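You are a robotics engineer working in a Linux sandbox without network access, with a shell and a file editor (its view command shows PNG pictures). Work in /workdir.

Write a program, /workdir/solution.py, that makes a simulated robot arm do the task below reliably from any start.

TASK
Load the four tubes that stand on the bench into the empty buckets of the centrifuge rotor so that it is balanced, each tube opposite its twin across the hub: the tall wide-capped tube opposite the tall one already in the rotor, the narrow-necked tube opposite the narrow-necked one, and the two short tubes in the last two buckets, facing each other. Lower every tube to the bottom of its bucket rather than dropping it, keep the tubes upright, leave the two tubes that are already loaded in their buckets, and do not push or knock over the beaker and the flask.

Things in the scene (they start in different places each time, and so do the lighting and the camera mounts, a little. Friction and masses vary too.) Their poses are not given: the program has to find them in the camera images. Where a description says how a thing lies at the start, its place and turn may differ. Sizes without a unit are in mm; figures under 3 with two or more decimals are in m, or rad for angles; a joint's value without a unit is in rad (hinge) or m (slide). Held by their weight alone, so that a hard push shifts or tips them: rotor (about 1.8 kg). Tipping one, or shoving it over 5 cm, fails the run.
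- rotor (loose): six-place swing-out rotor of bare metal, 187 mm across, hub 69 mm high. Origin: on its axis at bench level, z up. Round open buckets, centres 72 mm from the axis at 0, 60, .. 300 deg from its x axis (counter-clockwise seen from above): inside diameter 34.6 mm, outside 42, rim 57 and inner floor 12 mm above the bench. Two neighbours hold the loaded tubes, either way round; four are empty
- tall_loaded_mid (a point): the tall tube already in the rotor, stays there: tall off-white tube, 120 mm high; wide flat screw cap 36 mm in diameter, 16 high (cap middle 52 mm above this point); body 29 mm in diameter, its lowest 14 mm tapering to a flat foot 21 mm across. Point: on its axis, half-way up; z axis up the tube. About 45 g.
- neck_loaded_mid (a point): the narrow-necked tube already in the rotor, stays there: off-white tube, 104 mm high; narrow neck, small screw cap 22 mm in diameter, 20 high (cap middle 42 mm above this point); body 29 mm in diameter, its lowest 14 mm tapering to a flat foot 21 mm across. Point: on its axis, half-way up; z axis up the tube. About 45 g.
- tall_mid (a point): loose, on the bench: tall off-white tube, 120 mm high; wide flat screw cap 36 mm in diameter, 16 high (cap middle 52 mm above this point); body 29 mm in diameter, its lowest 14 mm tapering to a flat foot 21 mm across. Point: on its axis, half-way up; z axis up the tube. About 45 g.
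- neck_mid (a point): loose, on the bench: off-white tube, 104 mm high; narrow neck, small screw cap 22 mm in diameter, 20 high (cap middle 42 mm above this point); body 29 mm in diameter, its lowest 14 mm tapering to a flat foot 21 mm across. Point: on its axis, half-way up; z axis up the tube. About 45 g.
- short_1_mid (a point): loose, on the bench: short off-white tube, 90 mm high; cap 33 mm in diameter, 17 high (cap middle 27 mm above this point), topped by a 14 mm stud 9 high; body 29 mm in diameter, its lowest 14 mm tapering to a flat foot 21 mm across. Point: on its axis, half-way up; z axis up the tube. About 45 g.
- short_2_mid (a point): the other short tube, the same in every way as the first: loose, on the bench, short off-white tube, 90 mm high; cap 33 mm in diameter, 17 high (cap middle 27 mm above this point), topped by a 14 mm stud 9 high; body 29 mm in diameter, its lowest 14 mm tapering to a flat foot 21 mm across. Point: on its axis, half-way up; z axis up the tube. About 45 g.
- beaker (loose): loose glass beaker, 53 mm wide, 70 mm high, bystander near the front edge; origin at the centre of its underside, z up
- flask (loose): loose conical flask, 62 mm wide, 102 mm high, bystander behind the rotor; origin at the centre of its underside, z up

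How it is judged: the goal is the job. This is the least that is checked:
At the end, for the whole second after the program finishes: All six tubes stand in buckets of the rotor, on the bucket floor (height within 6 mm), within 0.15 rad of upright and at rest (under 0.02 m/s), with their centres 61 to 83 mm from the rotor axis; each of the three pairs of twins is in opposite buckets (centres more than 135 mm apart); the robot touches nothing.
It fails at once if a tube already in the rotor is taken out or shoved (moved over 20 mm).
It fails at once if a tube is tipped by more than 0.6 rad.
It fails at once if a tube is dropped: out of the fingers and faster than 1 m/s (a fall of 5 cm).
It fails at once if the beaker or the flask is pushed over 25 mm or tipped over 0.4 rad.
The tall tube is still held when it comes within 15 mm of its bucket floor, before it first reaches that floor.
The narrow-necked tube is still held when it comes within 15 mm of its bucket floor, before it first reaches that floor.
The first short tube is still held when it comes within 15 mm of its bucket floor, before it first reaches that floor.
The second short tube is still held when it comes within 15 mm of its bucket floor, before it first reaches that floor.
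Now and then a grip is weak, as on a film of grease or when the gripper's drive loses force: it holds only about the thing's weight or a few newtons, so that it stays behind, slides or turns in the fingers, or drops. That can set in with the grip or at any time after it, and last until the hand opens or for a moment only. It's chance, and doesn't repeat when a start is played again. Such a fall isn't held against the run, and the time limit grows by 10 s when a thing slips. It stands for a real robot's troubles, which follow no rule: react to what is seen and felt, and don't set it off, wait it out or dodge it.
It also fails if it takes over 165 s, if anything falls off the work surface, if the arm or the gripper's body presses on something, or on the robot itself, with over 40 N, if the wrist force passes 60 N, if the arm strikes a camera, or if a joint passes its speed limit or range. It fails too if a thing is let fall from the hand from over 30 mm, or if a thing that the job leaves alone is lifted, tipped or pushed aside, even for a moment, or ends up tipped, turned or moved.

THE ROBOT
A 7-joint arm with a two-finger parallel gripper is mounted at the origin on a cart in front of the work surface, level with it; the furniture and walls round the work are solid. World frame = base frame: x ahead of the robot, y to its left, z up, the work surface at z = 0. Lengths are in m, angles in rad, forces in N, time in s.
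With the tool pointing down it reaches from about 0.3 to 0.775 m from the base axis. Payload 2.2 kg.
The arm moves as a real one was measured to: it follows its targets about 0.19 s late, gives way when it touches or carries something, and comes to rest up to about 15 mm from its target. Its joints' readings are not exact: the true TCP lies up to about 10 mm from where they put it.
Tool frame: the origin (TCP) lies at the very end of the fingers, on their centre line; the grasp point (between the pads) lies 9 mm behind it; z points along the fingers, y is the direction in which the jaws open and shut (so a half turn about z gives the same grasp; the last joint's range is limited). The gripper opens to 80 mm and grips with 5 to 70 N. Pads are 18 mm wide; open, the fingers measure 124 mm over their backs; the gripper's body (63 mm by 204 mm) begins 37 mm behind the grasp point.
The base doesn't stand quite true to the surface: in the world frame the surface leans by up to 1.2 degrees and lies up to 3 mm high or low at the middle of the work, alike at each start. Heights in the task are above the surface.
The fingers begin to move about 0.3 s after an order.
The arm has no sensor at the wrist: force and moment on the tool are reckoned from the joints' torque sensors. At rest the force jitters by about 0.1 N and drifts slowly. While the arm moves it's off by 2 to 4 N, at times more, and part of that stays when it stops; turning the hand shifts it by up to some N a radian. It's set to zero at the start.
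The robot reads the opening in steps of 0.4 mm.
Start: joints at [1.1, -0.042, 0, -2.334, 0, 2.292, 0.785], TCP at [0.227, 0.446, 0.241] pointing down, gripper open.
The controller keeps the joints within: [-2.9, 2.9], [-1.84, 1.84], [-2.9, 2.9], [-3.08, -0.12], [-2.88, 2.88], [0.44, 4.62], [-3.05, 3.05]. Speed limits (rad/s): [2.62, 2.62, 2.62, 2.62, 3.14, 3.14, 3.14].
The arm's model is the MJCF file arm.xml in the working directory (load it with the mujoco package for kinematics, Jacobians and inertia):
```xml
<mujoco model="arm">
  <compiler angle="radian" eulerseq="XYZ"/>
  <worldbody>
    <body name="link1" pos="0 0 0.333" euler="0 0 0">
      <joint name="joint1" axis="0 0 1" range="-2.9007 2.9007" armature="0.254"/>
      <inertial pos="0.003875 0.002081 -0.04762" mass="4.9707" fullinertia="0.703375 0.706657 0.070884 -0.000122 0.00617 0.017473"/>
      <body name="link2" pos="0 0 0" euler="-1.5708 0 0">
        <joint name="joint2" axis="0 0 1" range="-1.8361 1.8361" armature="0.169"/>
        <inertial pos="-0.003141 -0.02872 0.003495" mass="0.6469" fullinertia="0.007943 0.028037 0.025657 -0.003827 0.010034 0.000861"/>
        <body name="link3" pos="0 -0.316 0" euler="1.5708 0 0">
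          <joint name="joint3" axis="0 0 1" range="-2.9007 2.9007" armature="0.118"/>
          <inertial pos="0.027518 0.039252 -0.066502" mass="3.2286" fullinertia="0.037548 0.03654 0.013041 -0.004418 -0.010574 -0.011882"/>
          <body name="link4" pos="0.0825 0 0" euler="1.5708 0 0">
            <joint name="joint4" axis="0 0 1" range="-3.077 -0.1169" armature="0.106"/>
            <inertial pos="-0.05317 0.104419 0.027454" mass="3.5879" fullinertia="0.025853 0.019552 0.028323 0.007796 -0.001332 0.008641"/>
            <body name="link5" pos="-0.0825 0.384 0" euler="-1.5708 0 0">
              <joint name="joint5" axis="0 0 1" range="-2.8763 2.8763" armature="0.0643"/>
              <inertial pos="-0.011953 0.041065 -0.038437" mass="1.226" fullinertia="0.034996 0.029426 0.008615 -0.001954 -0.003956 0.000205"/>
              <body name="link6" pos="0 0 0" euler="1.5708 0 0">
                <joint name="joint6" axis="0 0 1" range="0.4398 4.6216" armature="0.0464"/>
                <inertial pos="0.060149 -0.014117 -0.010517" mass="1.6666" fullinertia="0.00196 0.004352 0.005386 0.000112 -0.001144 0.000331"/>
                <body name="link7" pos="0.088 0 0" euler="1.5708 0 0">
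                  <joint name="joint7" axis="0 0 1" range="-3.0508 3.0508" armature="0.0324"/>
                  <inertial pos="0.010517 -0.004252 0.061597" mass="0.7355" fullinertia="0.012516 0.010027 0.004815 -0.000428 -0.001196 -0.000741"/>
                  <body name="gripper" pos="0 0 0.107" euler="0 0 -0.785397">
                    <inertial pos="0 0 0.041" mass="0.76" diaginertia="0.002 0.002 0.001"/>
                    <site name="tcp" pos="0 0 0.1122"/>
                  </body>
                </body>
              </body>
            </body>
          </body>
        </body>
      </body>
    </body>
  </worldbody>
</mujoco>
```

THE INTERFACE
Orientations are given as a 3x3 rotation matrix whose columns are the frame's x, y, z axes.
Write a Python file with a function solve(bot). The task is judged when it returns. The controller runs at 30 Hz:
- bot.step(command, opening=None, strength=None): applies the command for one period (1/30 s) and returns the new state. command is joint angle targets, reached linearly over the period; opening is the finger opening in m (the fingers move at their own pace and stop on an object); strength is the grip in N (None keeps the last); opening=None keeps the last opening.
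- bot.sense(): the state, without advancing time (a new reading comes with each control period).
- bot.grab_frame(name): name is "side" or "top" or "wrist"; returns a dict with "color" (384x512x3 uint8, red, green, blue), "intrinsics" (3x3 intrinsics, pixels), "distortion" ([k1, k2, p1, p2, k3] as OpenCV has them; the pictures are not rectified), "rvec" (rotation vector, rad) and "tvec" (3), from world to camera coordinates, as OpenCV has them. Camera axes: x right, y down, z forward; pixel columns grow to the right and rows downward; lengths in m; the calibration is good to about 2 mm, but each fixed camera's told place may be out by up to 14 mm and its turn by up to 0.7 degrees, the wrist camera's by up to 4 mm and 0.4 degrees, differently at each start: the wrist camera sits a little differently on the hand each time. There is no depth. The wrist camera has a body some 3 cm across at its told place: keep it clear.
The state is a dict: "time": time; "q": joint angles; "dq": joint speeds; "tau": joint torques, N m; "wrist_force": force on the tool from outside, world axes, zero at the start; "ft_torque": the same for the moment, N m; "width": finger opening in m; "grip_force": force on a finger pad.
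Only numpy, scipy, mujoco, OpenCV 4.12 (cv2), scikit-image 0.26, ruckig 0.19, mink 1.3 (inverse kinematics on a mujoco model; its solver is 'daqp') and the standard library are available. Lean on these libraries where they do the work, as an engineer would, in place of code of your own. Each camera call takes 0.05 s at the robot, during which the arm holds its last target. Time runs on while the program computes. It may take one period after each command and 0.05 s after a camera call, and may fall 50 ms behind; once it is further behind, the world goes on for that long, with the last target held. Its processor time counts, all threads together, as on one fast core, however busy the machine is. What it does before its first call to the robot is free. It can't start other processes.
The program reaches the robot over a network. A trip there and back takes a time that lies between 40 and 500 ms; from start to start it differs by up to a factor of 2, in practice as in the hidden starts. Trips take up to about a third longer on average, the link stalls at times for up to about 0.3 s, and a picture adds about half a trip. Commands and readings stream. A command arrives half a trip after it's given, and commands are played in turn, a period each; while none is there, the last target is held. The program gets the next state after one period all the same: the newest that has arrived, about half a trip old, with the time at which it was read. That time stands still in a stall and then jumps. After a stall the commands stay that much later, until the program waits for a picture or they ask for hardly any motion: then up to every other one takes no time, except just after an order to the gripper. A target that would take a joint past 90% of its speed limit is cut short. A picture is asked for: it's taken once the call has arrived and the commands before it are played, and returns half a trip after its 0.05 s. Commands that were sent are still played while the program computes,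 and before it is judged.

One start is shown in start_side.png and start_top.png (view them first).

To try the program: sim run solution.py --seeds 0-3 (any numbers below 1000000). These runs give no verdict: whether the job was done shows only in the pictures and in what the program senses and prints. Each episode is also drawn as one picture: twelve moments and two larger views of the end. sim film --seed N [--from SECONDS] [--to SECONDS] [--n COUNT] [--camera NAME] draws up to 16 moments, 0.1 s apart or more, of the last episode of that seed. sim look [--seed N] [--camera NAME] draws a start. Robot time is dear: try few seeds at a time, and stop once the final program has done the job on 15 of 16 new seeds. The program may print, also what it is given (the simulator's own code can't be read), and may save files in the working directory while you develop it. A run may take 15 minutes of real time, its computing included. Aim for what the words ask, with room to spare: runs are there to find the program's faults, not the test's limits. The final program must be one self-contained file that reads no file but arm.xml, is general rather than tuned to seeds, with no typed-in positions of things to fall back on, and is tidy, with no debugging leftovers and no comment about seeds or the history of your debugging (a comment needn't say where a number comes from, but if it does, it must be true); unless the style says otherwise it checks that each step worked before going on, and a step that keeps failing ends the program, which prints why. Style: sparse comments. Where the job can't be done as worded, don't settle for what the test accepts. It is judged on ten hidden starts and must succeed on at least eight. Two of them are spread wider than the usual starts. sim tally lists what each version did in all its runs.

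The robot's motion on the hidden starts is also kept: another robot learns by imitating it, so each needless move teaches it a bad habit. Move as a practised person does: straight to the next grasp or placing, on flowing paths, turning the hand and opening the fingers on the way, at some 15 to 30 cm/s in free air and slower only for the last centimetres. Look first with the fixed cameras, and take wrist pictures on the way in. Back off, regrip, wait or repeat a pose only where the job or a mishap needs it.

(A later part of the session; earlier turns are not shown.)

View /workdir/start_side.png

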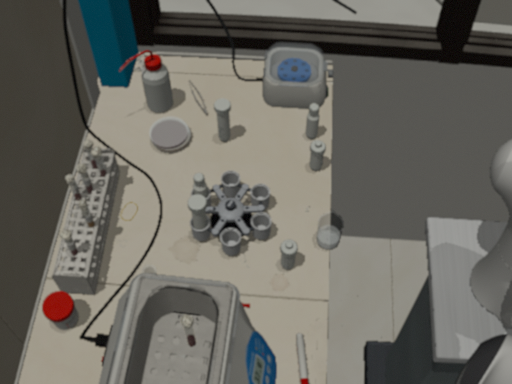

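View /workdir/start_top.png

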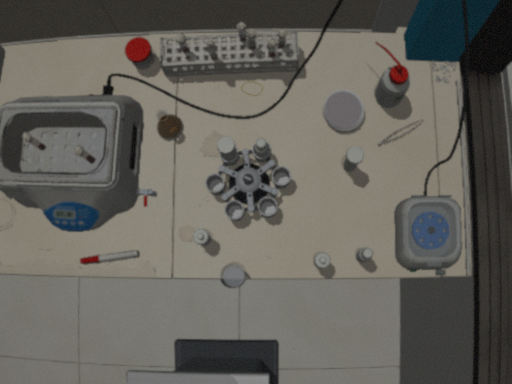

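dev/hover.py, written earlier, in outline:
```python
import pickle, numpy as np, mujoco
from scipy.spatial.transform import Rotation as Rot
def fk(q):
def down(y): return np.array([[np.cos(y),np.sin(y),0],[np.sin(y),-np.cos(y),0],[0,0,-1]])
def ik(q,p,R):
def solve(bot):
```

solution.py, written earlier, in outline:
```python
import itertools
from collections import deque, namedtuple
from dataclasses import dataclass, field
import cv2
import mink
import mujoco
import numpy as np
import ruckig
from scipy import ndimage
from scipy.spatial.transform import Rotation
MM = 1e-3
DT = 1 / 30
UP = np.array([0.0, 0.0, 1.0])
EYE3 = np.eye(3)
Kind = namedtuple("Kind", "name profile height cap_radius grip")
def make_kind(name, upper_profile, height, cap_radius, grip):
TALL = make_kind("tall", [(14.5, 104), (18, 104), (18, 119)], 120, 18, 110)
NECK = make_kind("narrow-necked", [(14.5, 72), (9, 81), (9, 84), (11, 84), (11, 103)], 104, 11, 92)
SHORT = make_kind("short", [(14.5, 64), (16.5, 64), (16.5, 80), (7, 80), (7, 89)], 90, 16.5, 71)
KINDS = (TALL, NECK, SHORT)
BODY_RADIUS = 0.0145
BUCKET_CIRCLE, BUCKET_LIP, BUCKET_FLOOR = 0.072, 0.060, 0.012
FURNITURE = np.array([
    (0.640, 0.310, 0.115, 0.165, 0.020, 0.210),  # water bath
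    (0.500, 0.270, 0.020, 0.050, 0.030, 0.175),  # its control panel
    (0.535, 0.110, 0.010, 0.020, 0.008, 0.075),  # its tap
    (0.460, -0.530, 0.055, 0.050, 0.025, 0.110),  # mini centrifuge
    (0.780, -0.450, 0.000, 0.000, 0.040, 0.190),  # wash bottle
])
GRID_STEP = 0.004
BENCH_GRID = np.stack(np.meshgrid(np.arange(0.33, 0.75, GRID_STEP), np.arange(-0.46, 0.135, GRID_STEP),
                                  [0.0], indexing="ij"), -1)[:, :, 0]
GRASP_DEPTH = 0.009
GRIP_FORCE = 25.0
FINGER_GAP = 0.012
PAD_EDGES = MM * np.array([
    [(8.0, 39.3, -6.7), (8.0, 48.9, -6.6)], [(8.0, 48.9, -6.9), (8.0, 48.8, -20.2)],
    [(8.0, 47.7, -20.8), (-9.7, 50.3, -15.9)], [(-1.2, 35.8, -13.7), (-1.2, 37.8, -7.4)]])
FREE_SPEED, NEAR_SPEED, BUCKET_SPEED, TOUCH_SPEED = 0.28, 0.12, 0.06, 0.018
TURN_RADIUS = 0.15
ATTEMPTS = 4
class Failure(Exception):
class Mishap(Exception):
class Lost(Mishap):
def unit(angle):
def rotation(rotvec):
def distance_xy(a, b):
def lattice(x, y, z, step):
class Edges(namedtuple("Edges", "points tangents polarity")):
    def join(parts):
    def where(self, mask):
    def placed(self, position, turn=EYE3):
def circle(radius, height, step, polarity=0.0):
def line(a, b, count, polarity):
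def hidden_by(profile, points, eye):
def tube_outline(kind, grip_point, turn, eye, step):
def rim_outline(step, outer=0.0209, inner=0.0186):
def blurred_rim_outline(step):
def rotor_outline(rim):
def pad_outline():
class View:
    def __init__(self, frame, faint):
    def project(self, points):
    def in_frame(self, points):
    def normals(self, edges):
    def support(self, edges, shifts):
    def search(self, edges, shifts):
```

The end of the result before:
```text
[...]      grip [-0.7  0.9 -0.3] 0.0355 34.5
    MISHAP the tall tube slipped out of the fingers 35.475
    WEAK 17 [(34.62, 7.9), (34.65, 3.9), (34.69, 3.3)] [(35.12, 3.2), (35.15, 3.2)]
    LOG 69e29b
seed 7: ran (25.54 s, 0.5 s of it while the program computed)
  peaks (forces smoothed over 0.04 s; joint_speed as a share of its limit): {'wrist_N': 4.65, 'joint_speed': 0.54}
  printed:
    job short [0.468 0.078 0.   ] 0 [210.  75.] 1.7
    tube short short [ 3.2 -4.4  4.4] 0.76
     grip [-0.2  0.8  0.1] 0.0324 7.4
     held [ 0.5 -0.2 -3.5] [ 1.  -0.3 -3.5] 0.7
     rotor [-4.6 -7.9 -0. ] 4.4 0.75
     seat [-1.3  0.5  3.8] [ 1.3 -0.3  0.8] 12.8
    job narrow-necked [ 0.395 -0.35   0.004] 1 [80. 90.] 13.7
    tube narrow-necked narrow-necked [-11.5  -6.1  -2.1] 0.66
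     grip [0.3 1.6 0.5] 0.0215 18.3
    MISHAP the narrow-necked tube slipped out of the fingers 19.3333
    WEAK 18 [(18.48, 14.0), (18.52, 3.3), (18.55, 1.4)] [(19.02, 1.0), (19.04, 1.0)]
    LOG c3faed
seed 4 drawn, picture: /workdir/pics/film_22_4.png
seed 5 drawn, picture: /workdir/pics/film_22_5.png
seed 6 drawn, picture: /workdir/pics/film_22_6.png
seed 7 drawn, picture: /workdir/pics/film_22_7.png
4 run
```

```bash
cd /workdir; python - <<'E'
import pickle,numpy as np,sys
sys.path.insert(0,'dev')
from hover import fk
for h,t0 in (('69e29b',34.4),('c3faed',18.25)):
    L=pickle.load(open(f'data/run_{h}.pkl','rb'))
    print([(round(s[2]['time'],2),round(s[2]['grip_force'],1),round(s[2]['width']*1e3,1),int(fk(s[2]['q'])[0][2]*1e3),int(s[3][2]*1e3)) for s in L['steps'] if t0<s[2]['time']<t0+1.5])
E
sim film --seed 7 --from 18.2 --to 20.6 --n 12 --camera wrist;  python dev/show.py 69e29b
```

View /tmp/m.png

View /workdir/pics/film_22_7.png

```text
[(34.42, 0.6, 35.9, 106, 106), (34.45, 25.0, 35.5, 106, 106), (34.48, 25.0, 35.5, 106, 106), (34.52, 25.0, 35.5, 106, 107), (34.55, 25.0, 35.5, 106, 107), (34.58, 25.0, 35.5, 106, 108), (34.62, 7.9, 35.9, 106, 109), (34.65, 3.9, 35.9, 106, 112), (34.69, 3.3, 35.9, 106, 115), (34.72, 3.2, 35.9, 106, 119), (34.76, 3.2, 35.9, 106, 124), (34.78, 3.2, 35.9, 106, 130), (34.83, 3.2, 35.9, 106, 137), (34.84, 3.2, 35.9, 106, 144), (34.87, 3.2, 35.9, 106, 152), (34.92, 3.2, 35.9, 106, 161), (34.95, 3.2, 35.9, 106, 170), (34.99, 3.2, 35.9, 106, 180), (35.02, 3.2, 35.9, 107, 189), (35.04, 3.2, 35.9, 108, 198), (35.08, 3.2, 35.9, 109, 206), (35.12, 3.2, 35.9, 114, 214), (35.15, 3.2, 35.9, 116, 220), (35.19, 3.1, 35.5, 123, 226), (35.22, 0.0, 33.5, 127, 231), (35.24, 0.0, 28.5, 133, 236), (35.29, 0.0, 18.3, 145, 239), (35.3, 0.0, 16.8, 147, 241), (35.35, 0.0, 7.0, 161, 242), (35.38, 0.0, 3.5, 171, 243), (35.42, 0.0, 1.6, 184, 243), (35.45, 0.0, 0.8, 192, 244), (35.48, 0.0, 0.4, 199, 244), (35.51, 0.0, 0.4, 209, 244), (35.53, 0.0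, 0.4, 216, 244)]
[(18.28, 25.0, 21.4, 85, 85), (18.32, 25.0, 21.4, 85, 85), (18.34, 25.0, 21.4, 85, 85), (18.38, 25.0, 21.4, 85, 86), (18.42, 25.0, 21.4, 85, 86), (18.45, 25.0, 21.4, 85, 88), (18.48, 14.0, 21.4, 85, 90), (18.52, 3.3, 21.8, 85, 93), (18.55, 1.4, 21.8, 85, 97), (18.58, 1.1, 21.8, 85, 102), (18.61, 1.1, 21.8, 85, 108), (18.63, 1.0, 21.8, 85, 115), (18.68, 1.0, 21.8, 85, 122), (18.71, 1.0, 21.8, 85, 130), (18.75, 1.0, 21.8, 85, 139), (18.78, 1.0, 21.8, 85, 148), (18.82, 1.0, 21.8, 85, 157), (18.85, 1.0, 21.8, 86, 166), (18.88, 1.0, 21.8, 86, 174), (18.91, 1.0, 21.8, 87, 181), (18.95, 1.0, 21.8, 89, 187), (18.98, 1.0, 21.8, 91, 193), (19.02, 1.0, 21.8, 95, 197), (19.04, 1.0, 21.8, 98, 201), (19.08, 1.0, 21.8, 105, 205), (19.12, 0.0, 17.9, 112, 208), (19.14, 0.0, 12.9, 117, 211), (19.18, 0.0, 5.5, 128, 212), (19.22, 0.0, 2.7, 137, 214), (19.24, 0.0, 1.6, 144, 215), (19.28, 0.0, 0.8, 157, 215), (19.31, 0.0, 0.4, 164, 216), (19.33, 0.0, 0.4, 172, 216), (19.36, 0.0, 0.4, 179, 216), (19.42, 0.0, 0.4, 193, 216)]
picture: /workdir/pics/part_0_7.png
lag 14
```

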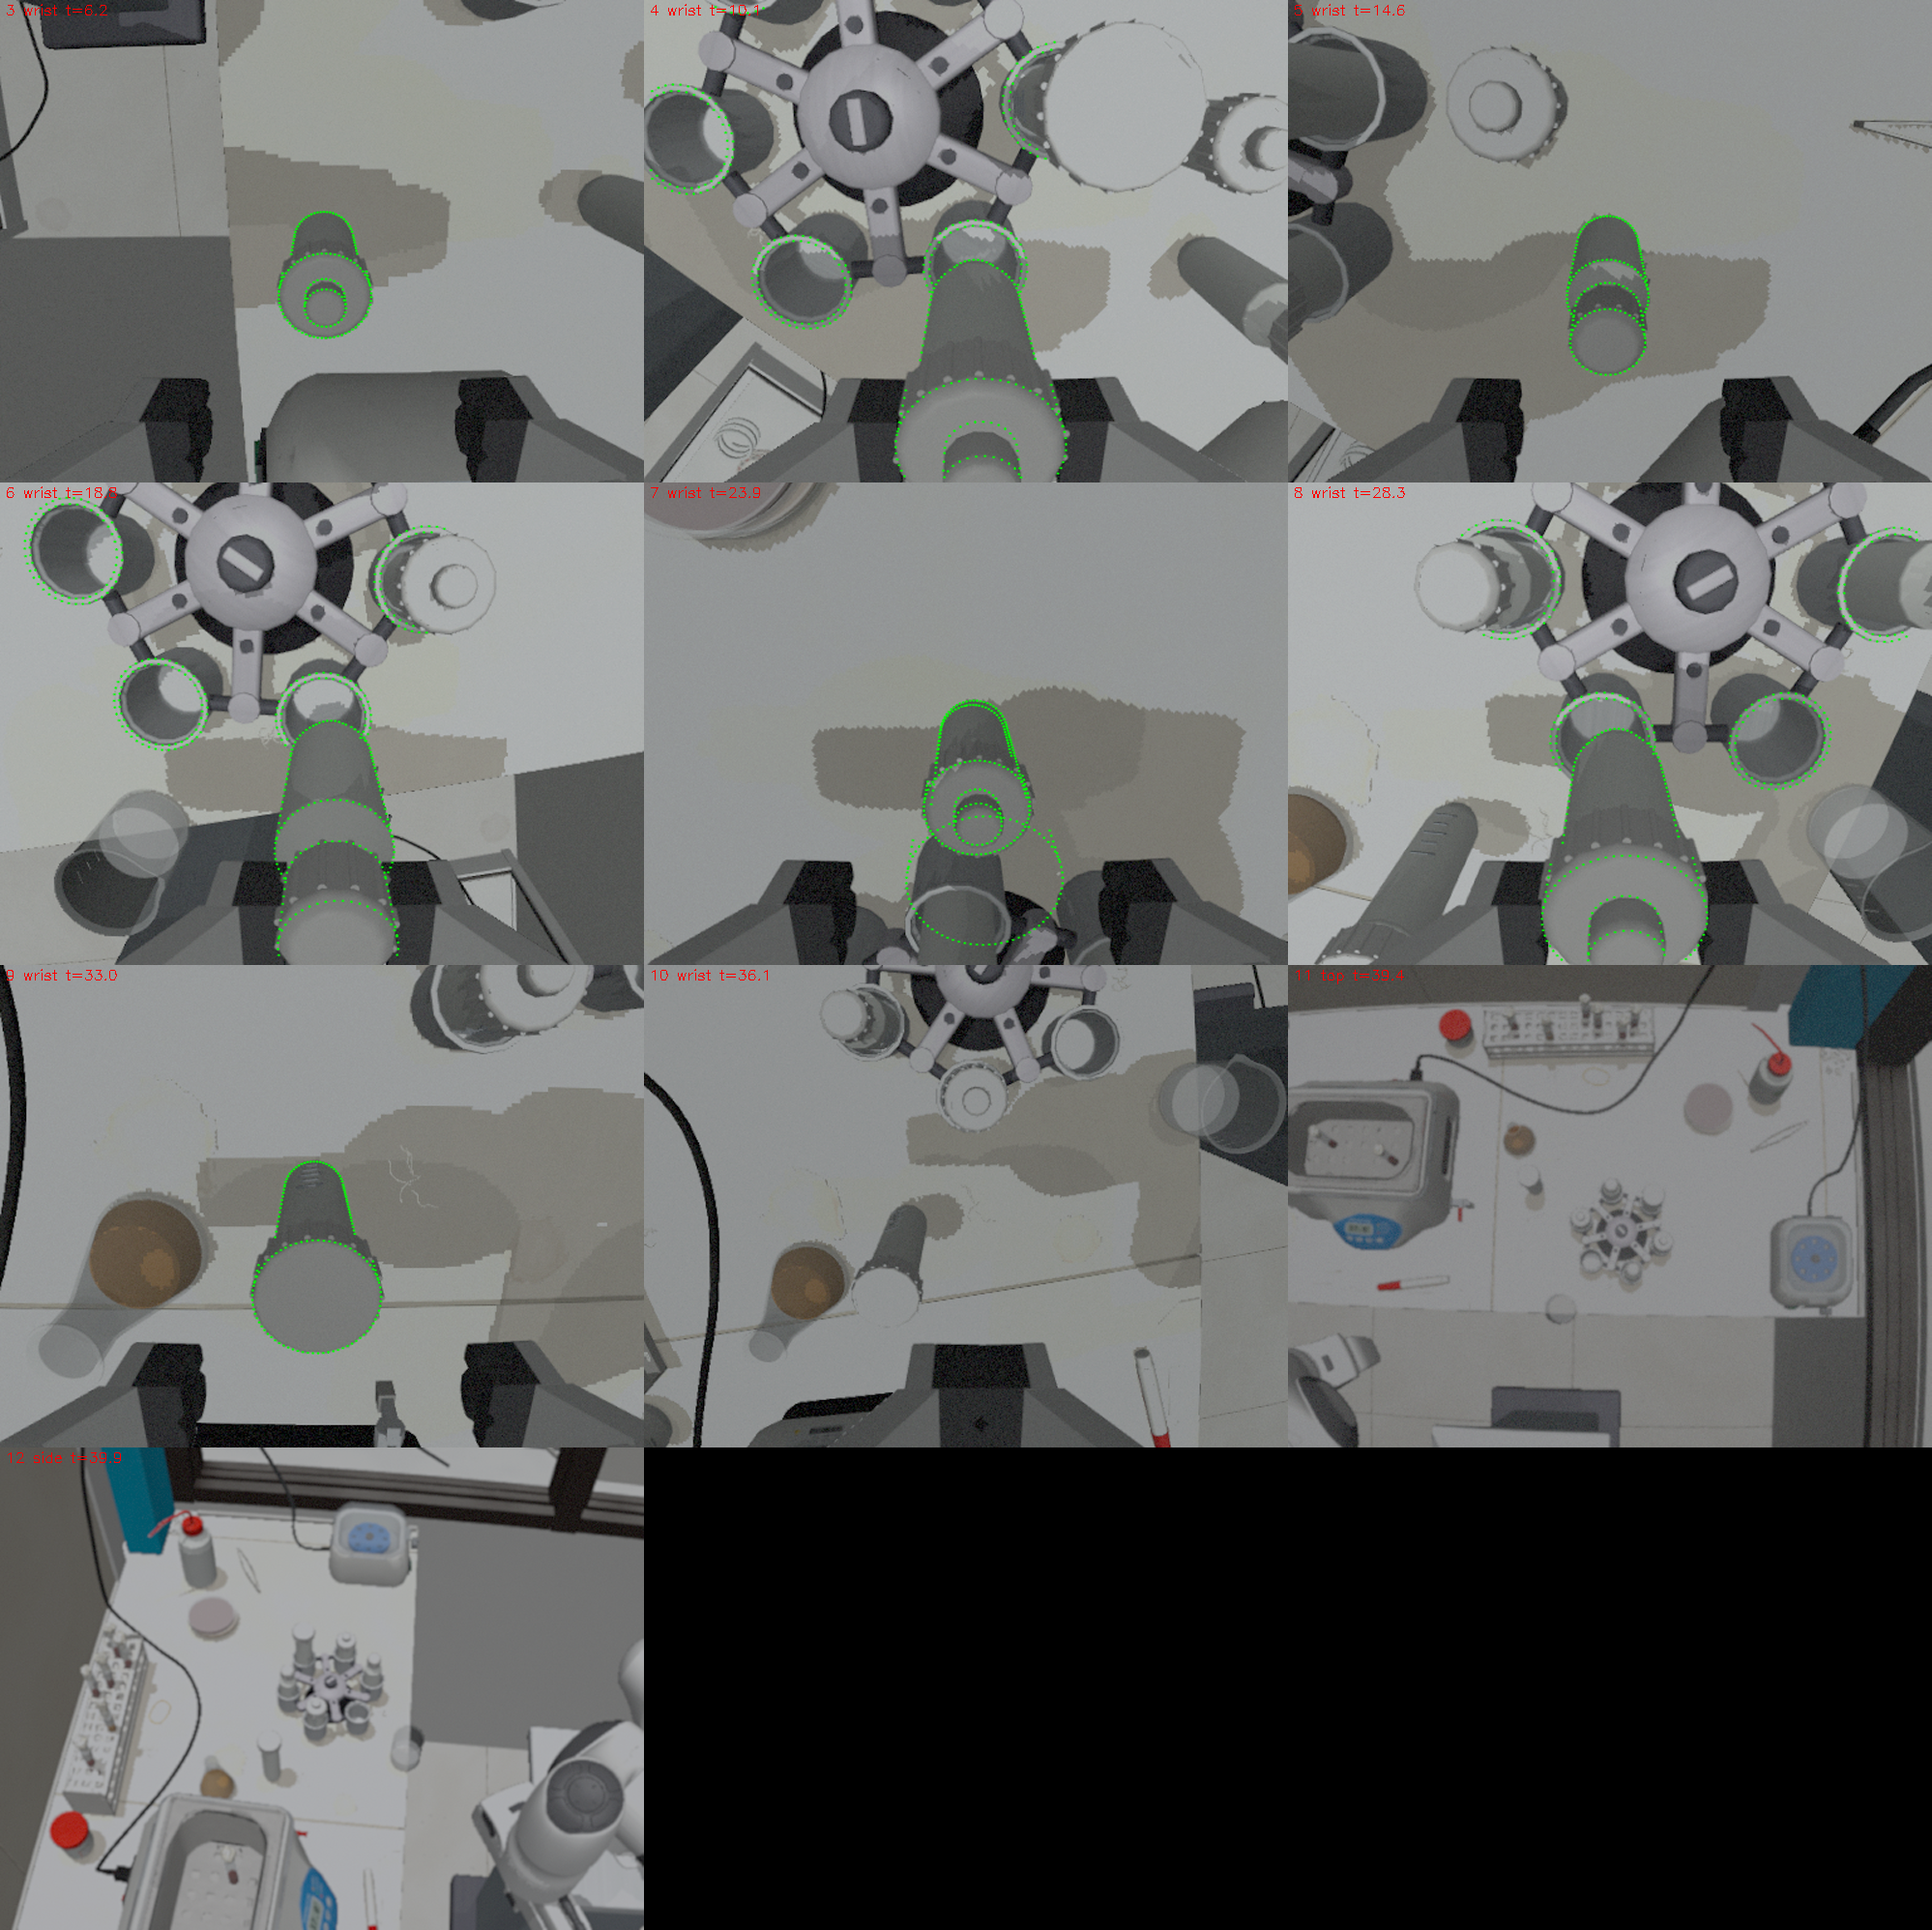

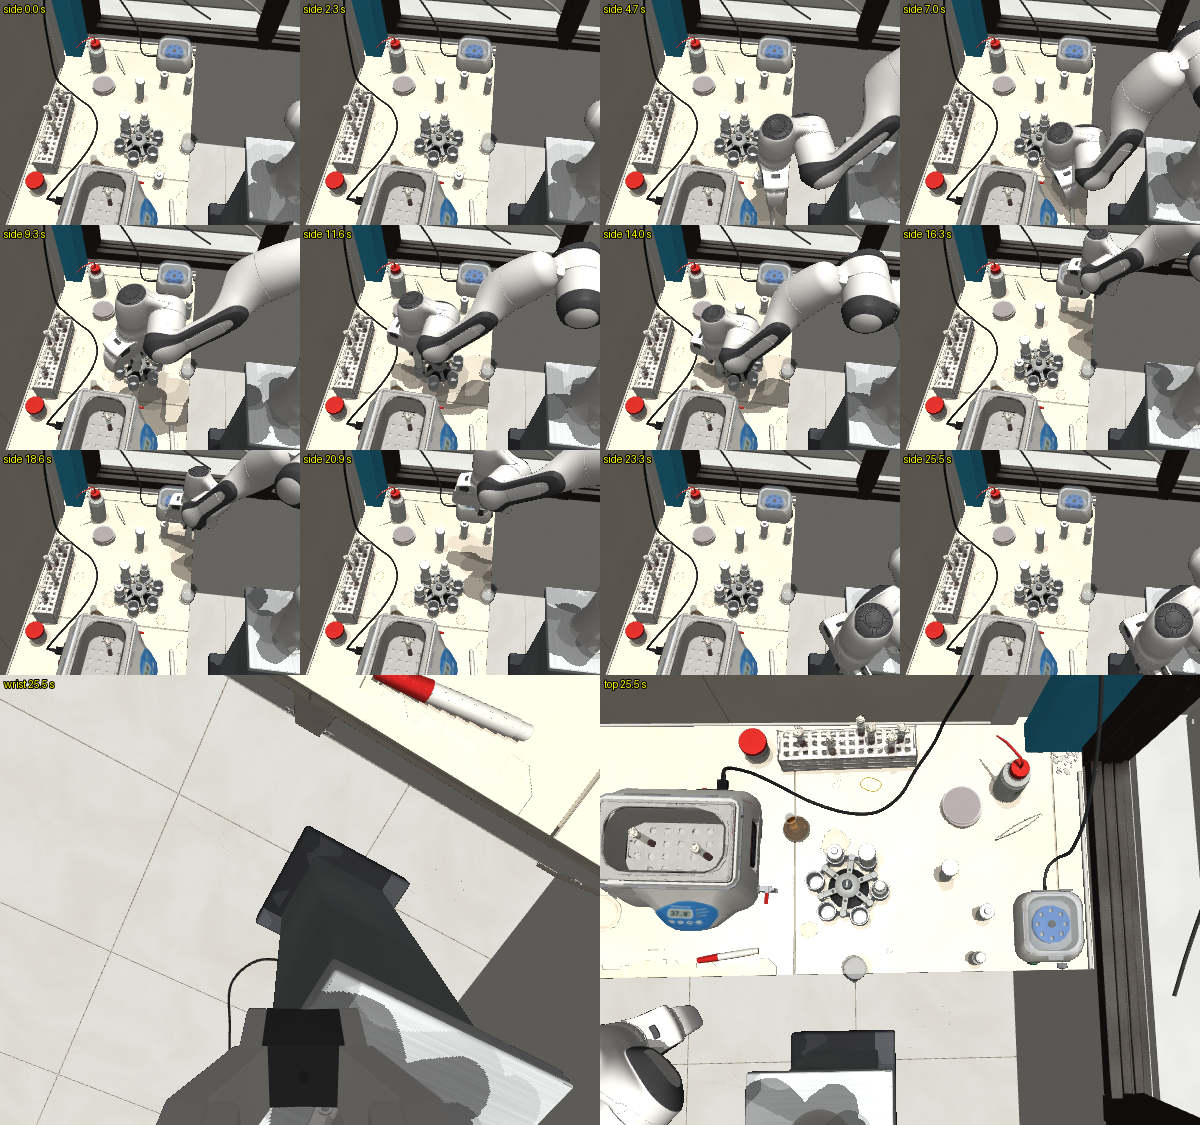

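```bash
cd /workdir; cat > dev/t8.py <<'E'
import sys,pickle,glob;sys.path.insert(0,'.')
from solution import *
import solution as S
np.set_printoptions(precision=2,suppress=True,linewidth=170)
cases={k.name:[] for k in KINDS}
for fn in glob.glob('data/run_*.pkl'):
    L=pickle.load(open(fn,'rb'))
    for f in L['fits']:
        if f[5]=='outline_at' and f[4][2]>.55:
            v=View(L['frames'][f[0]][1],1.5);v.eye=f[1];p,R,_=f[4];n=len(f[6][0])
            k=min(KINDS,key=lambda k:abs(v.in_frame(tube_outline(k,p,R,v.eye,.0015).points).sum()-n))
            held=any(g[0]==f[0] and g[5]=='placed' for g in L['fits'])
            cases[k.name].append((v,p,R,held))
for k in KINDS:
  for H in (False,True):
    rows={}
    for v,p,R,held in cases[k.name]:
        if held!=H: continue
        e=tube_outline(k,p,R,v.eye,.001);e=e.where(v.in_frame(e.points));loc=(e.points-p)@R+k.grip*UP
        px,n=v.project(e.points),v.normals(e);off,w=v.nearest_edges(px,n,e.polarity,4)
        out=(loc*[1,1,0]/np.hypot(loc[:,0],loc[:,1])[:,None])@R.T
        s=((v.project(e.points+1e-4*out)-px)*n).sum(1)/.1
        front=((v.eye-e.points)*out).sum(1)>0
        ring=np.abs((e.tangents@R)[:,2])<.1
        for i in np.flatnonzero(w>.2):
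            key=('ring',round(loc[i,2]*1e3),'front' if front[i] else 'back') if ring[i] else ('side',int(np.searchsorted(k.profile[:,1],loc[i,2])),'')
            rows.setdefault(key,[]).append(off[i]/s[i])
    print(k.name,'held' if H else 'standing',sum(c[3]==H for c in cases[k.name]))
    for key in sorted(rows): print('   ',key,len(rows[key]),np.percentile(rows[key],[25,50,75]))
E
python dev/t8.py; cat > dev/fr.py <<'E'
import sys,pickle,glob;sys.path.insert(0,'.');sys.path.insert(0,'dev')
from solution import *
from hover import m,d
np.set_printoptions(precision=2,suppress=True,linewidth=170)
for fn in sorted(glob.glob('data/run_*.pkl'))[:12]:
    L=pickle.load(open(fn,'rb'));st=L['steps']
    Q=np.array([s[0] for s in st]);q=np.array([s[2]['q'] for s in st]);dq=np.array([s[2]['dq'] for s in st]);t=np.array([s[2]['time'] for s in st]);N=len(t);i=np.arange(N)/30
    b=sorted({0,N}|{f[2] for f in L['frames']});tc=np.zeros(N)
    for a,c in zip(b[:-1],b[1:]): tc[a:c]=i[a:c]+np.median(t[a:c]-i[a:c])
    J=np.zeros((N,6,7));M=np.zeros((N,7,7))
    for k in range(N):
        d.qpos[:]=q[k];mujoco.mj_forward(m,d);mujoco.mj_jacSite(m,d,J[k,:3],J[k,3:],0)
        for a in range(7): mujoco.mj_mulM(m,d,M[k,a],np.eye(7)[a])
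    from scipy.signal import savgol_filter
    ddq=savgol_filter(dq,7,2,deriv=1,delta=1/30,axis=0);A=Arm;best=None
    for D in np.arange(.2,.6,.01):
        e=np.array([np.interp(t-D,tc,Q[:,a]) for a in range(7)]).T-q
        r=A.JOINT_STIFFNESS*e-A.JOINT_DAMPING*dq+np.einsum('nia,ni->na',J,A.HAND_STIFFNESS*np.einsum('nia,na->ni',J,e)-A.HAND_DAMPING*np.einsum('nia,na->ni',J,dq))-np.einsum('nab,nb->na',M,ddq)
        c=sum(np.median(np.abs(x-np.median(x))) for a in (0,1,3) for sg in (1,-1) for x in [r[sg*dq[:,a]>.03,a]])
        if best is None or c<best[0]:best=c,D,r
    c,D,r=best
    pm=np.array([[np.median(r[(sg*dq[:,a]>.008)&(sg*dq[:,a]<.15),a]) for sg in (1,-1)] for a in (0,1,3,5,6)])
    print(fn[-10:-4],round(D*30,1),st[0][4][1],'f',(pm[:,0]-pm[:,1])/2,'b',pm.mean(1))
E
python dev/fr.py
```

```text
tall standing 4
    ('ring', 14, 'front') 143 [-0.17  0.06  0.3 ]
    ('ring', 119, 'back') 257 [-0.12  0.04  0.25]
    ('ring', 119, 'front') 189 [-0.36 -0.09  0.06]
    ('side', 2, '') 209 [-0.05  0.02  0.07]
    ('side', 4, '') 57 [0.81 0.94 1.21]
tall held 3
    ('ring', 0, 'front') 9 [-1.62 -0.97 -0.29]
    ('ring', 14, 'front') 63 [-0.23  0.06  0.57]
    ('ring', 119, 'back') 88 [-0.02  0.08  0.25]
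    ('ring', 119, 'front') 139 [-0.1   0.01  0.17]
    ('side', 1, '') 5 [-0.05 -0.03  0.9 ]
    ('side', 2, '') 170 [-0.03  0.02  0.17]
    ('side', 4, '') 54 [-0.27  0.16  0.86]
narrow-necked standing 6
    ('ring', 14, 'front') 206 [-0.04  0.21  0.55]
    ('ring', 72, 'back') 111 [-0.12  0.17  0.45]
    ('ring', 72, 'front') 177 [-0.43 -0.31 -0.06]
    ('ring', 84, 'front') 142 [-0.55 -0.26  0.15]
    ('ring', 103, 'back') 205 [-0.65 -0.22  0.03]
    ('ring', 103, 'front') 141 [-0.17 -0.01  0.19]
    ('side', 2, '') 235 [0.02 0.12 0.32]
    ('side', 6, '') 83 [0.3  0.97 1.19]
narrow-necked held 4
    ('ring', 0, 'front') 37 [-0.19  0.1   0.17]
    ('ring', 14, 'front') 94 [-0.28  0.02  0.14]
    ('ring', 72, 'back') 60 [-0.06  0.1   0.48]
    ('ring', 72, 'front') 144 [-0.37 -0.17  0.01]
    ('ring', 84, 'front') 87 [-0.76 -0.45 -0.01]
    ('ring', 103, 'back') 82 [-0.26 -0.04  0.11]
    ('ring', 103, 'front') 116 [-0.04  0.26  0.64]
    ('side', 1, '') 19 [-0.13  0.    0.09]
    ('side', 2, '') 206 [0.02 0.09 0.29]
    ('side', 6, '') 91 [0.04 0.25 0.59]
short standing 8
    ('ring', 0, 'front') 18 [-0.13  0.05  1.91]
    ('ring', 14, 'front') 290 [-0.09  0.07  0.3 ]
    ('ring', 80, 'back') 472 [-0.22 -0.01  0.27]
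    ('ring', 80, 'front') 501 [-0.85 -0.35  0.01]
    ('ring', 89, 'back') 183 [-0.05  0.04  0.17]
    ('ring', 89, 'front') 161 [-0.85 -0.6  -0.19]
    ('side', 1, '') 9 [0.19 0.46 1.8 ]
    ('side', 2, '') 194 [0.   0.08 0.44]
    ('side', 4, '') 107 [0.65 0.94 1.14]
    ('side', 6, '') 68 [-0.    0.11  0.28]
short held 9
    ('ring', 0, 'front') 120 [-0.45 -0.2   0.04]
    ('ring', 14, 'front') 164 [-0.22 -0.02  0.15]
    ('ring', 80, 'back') 263 [-0.48 -0.22  0.07]
    ('ring', 80, 'front') 523 [-0.24 -0.04  0.21]
    ('ring', 89, 'back') 41 [-0.45 -0.27 -0.03]
    ('ring', 89, 'front') 172 [-0.17  0.09  0.32]
    ('side', 1, '') 64 [-0.14  0.1   0.34]
    ('side', 2, '') 355 [-0.01  0.1   0.35]
    ('side', 4, '') 170 [-0.07  0.25  0.64]
    ('side', 6, '') 106 [0.02 0.21 0.4 ]
5fdf43 14.4 13 f [0.62 0.77 0.62 1.1  0.34] b [-0.17 -1.59  1.56  0.22 -0.02]
69e29b 12.9 14 f [0.88 0.73 0.7  1.09 0.32] b [-0.05 -1.48  1.4   0.23 -0.04]
8205b9 9.6 11 f [0.84 0.84 0.47 1.07 0.32] b [ 0.11 -1.38  1.22  0.19 -0.03]
881da2 12.6 15 f [0.92 1.04 0.8  1.16 0.33] b [ 0.01 -1.67  1.3   0.2  -0.04]
c3faed 13.8 15 f [2.57 0.83 1.   1.07 0.4 ] b [ 1.73 -1.02  1.37  0.08  0.04]
```

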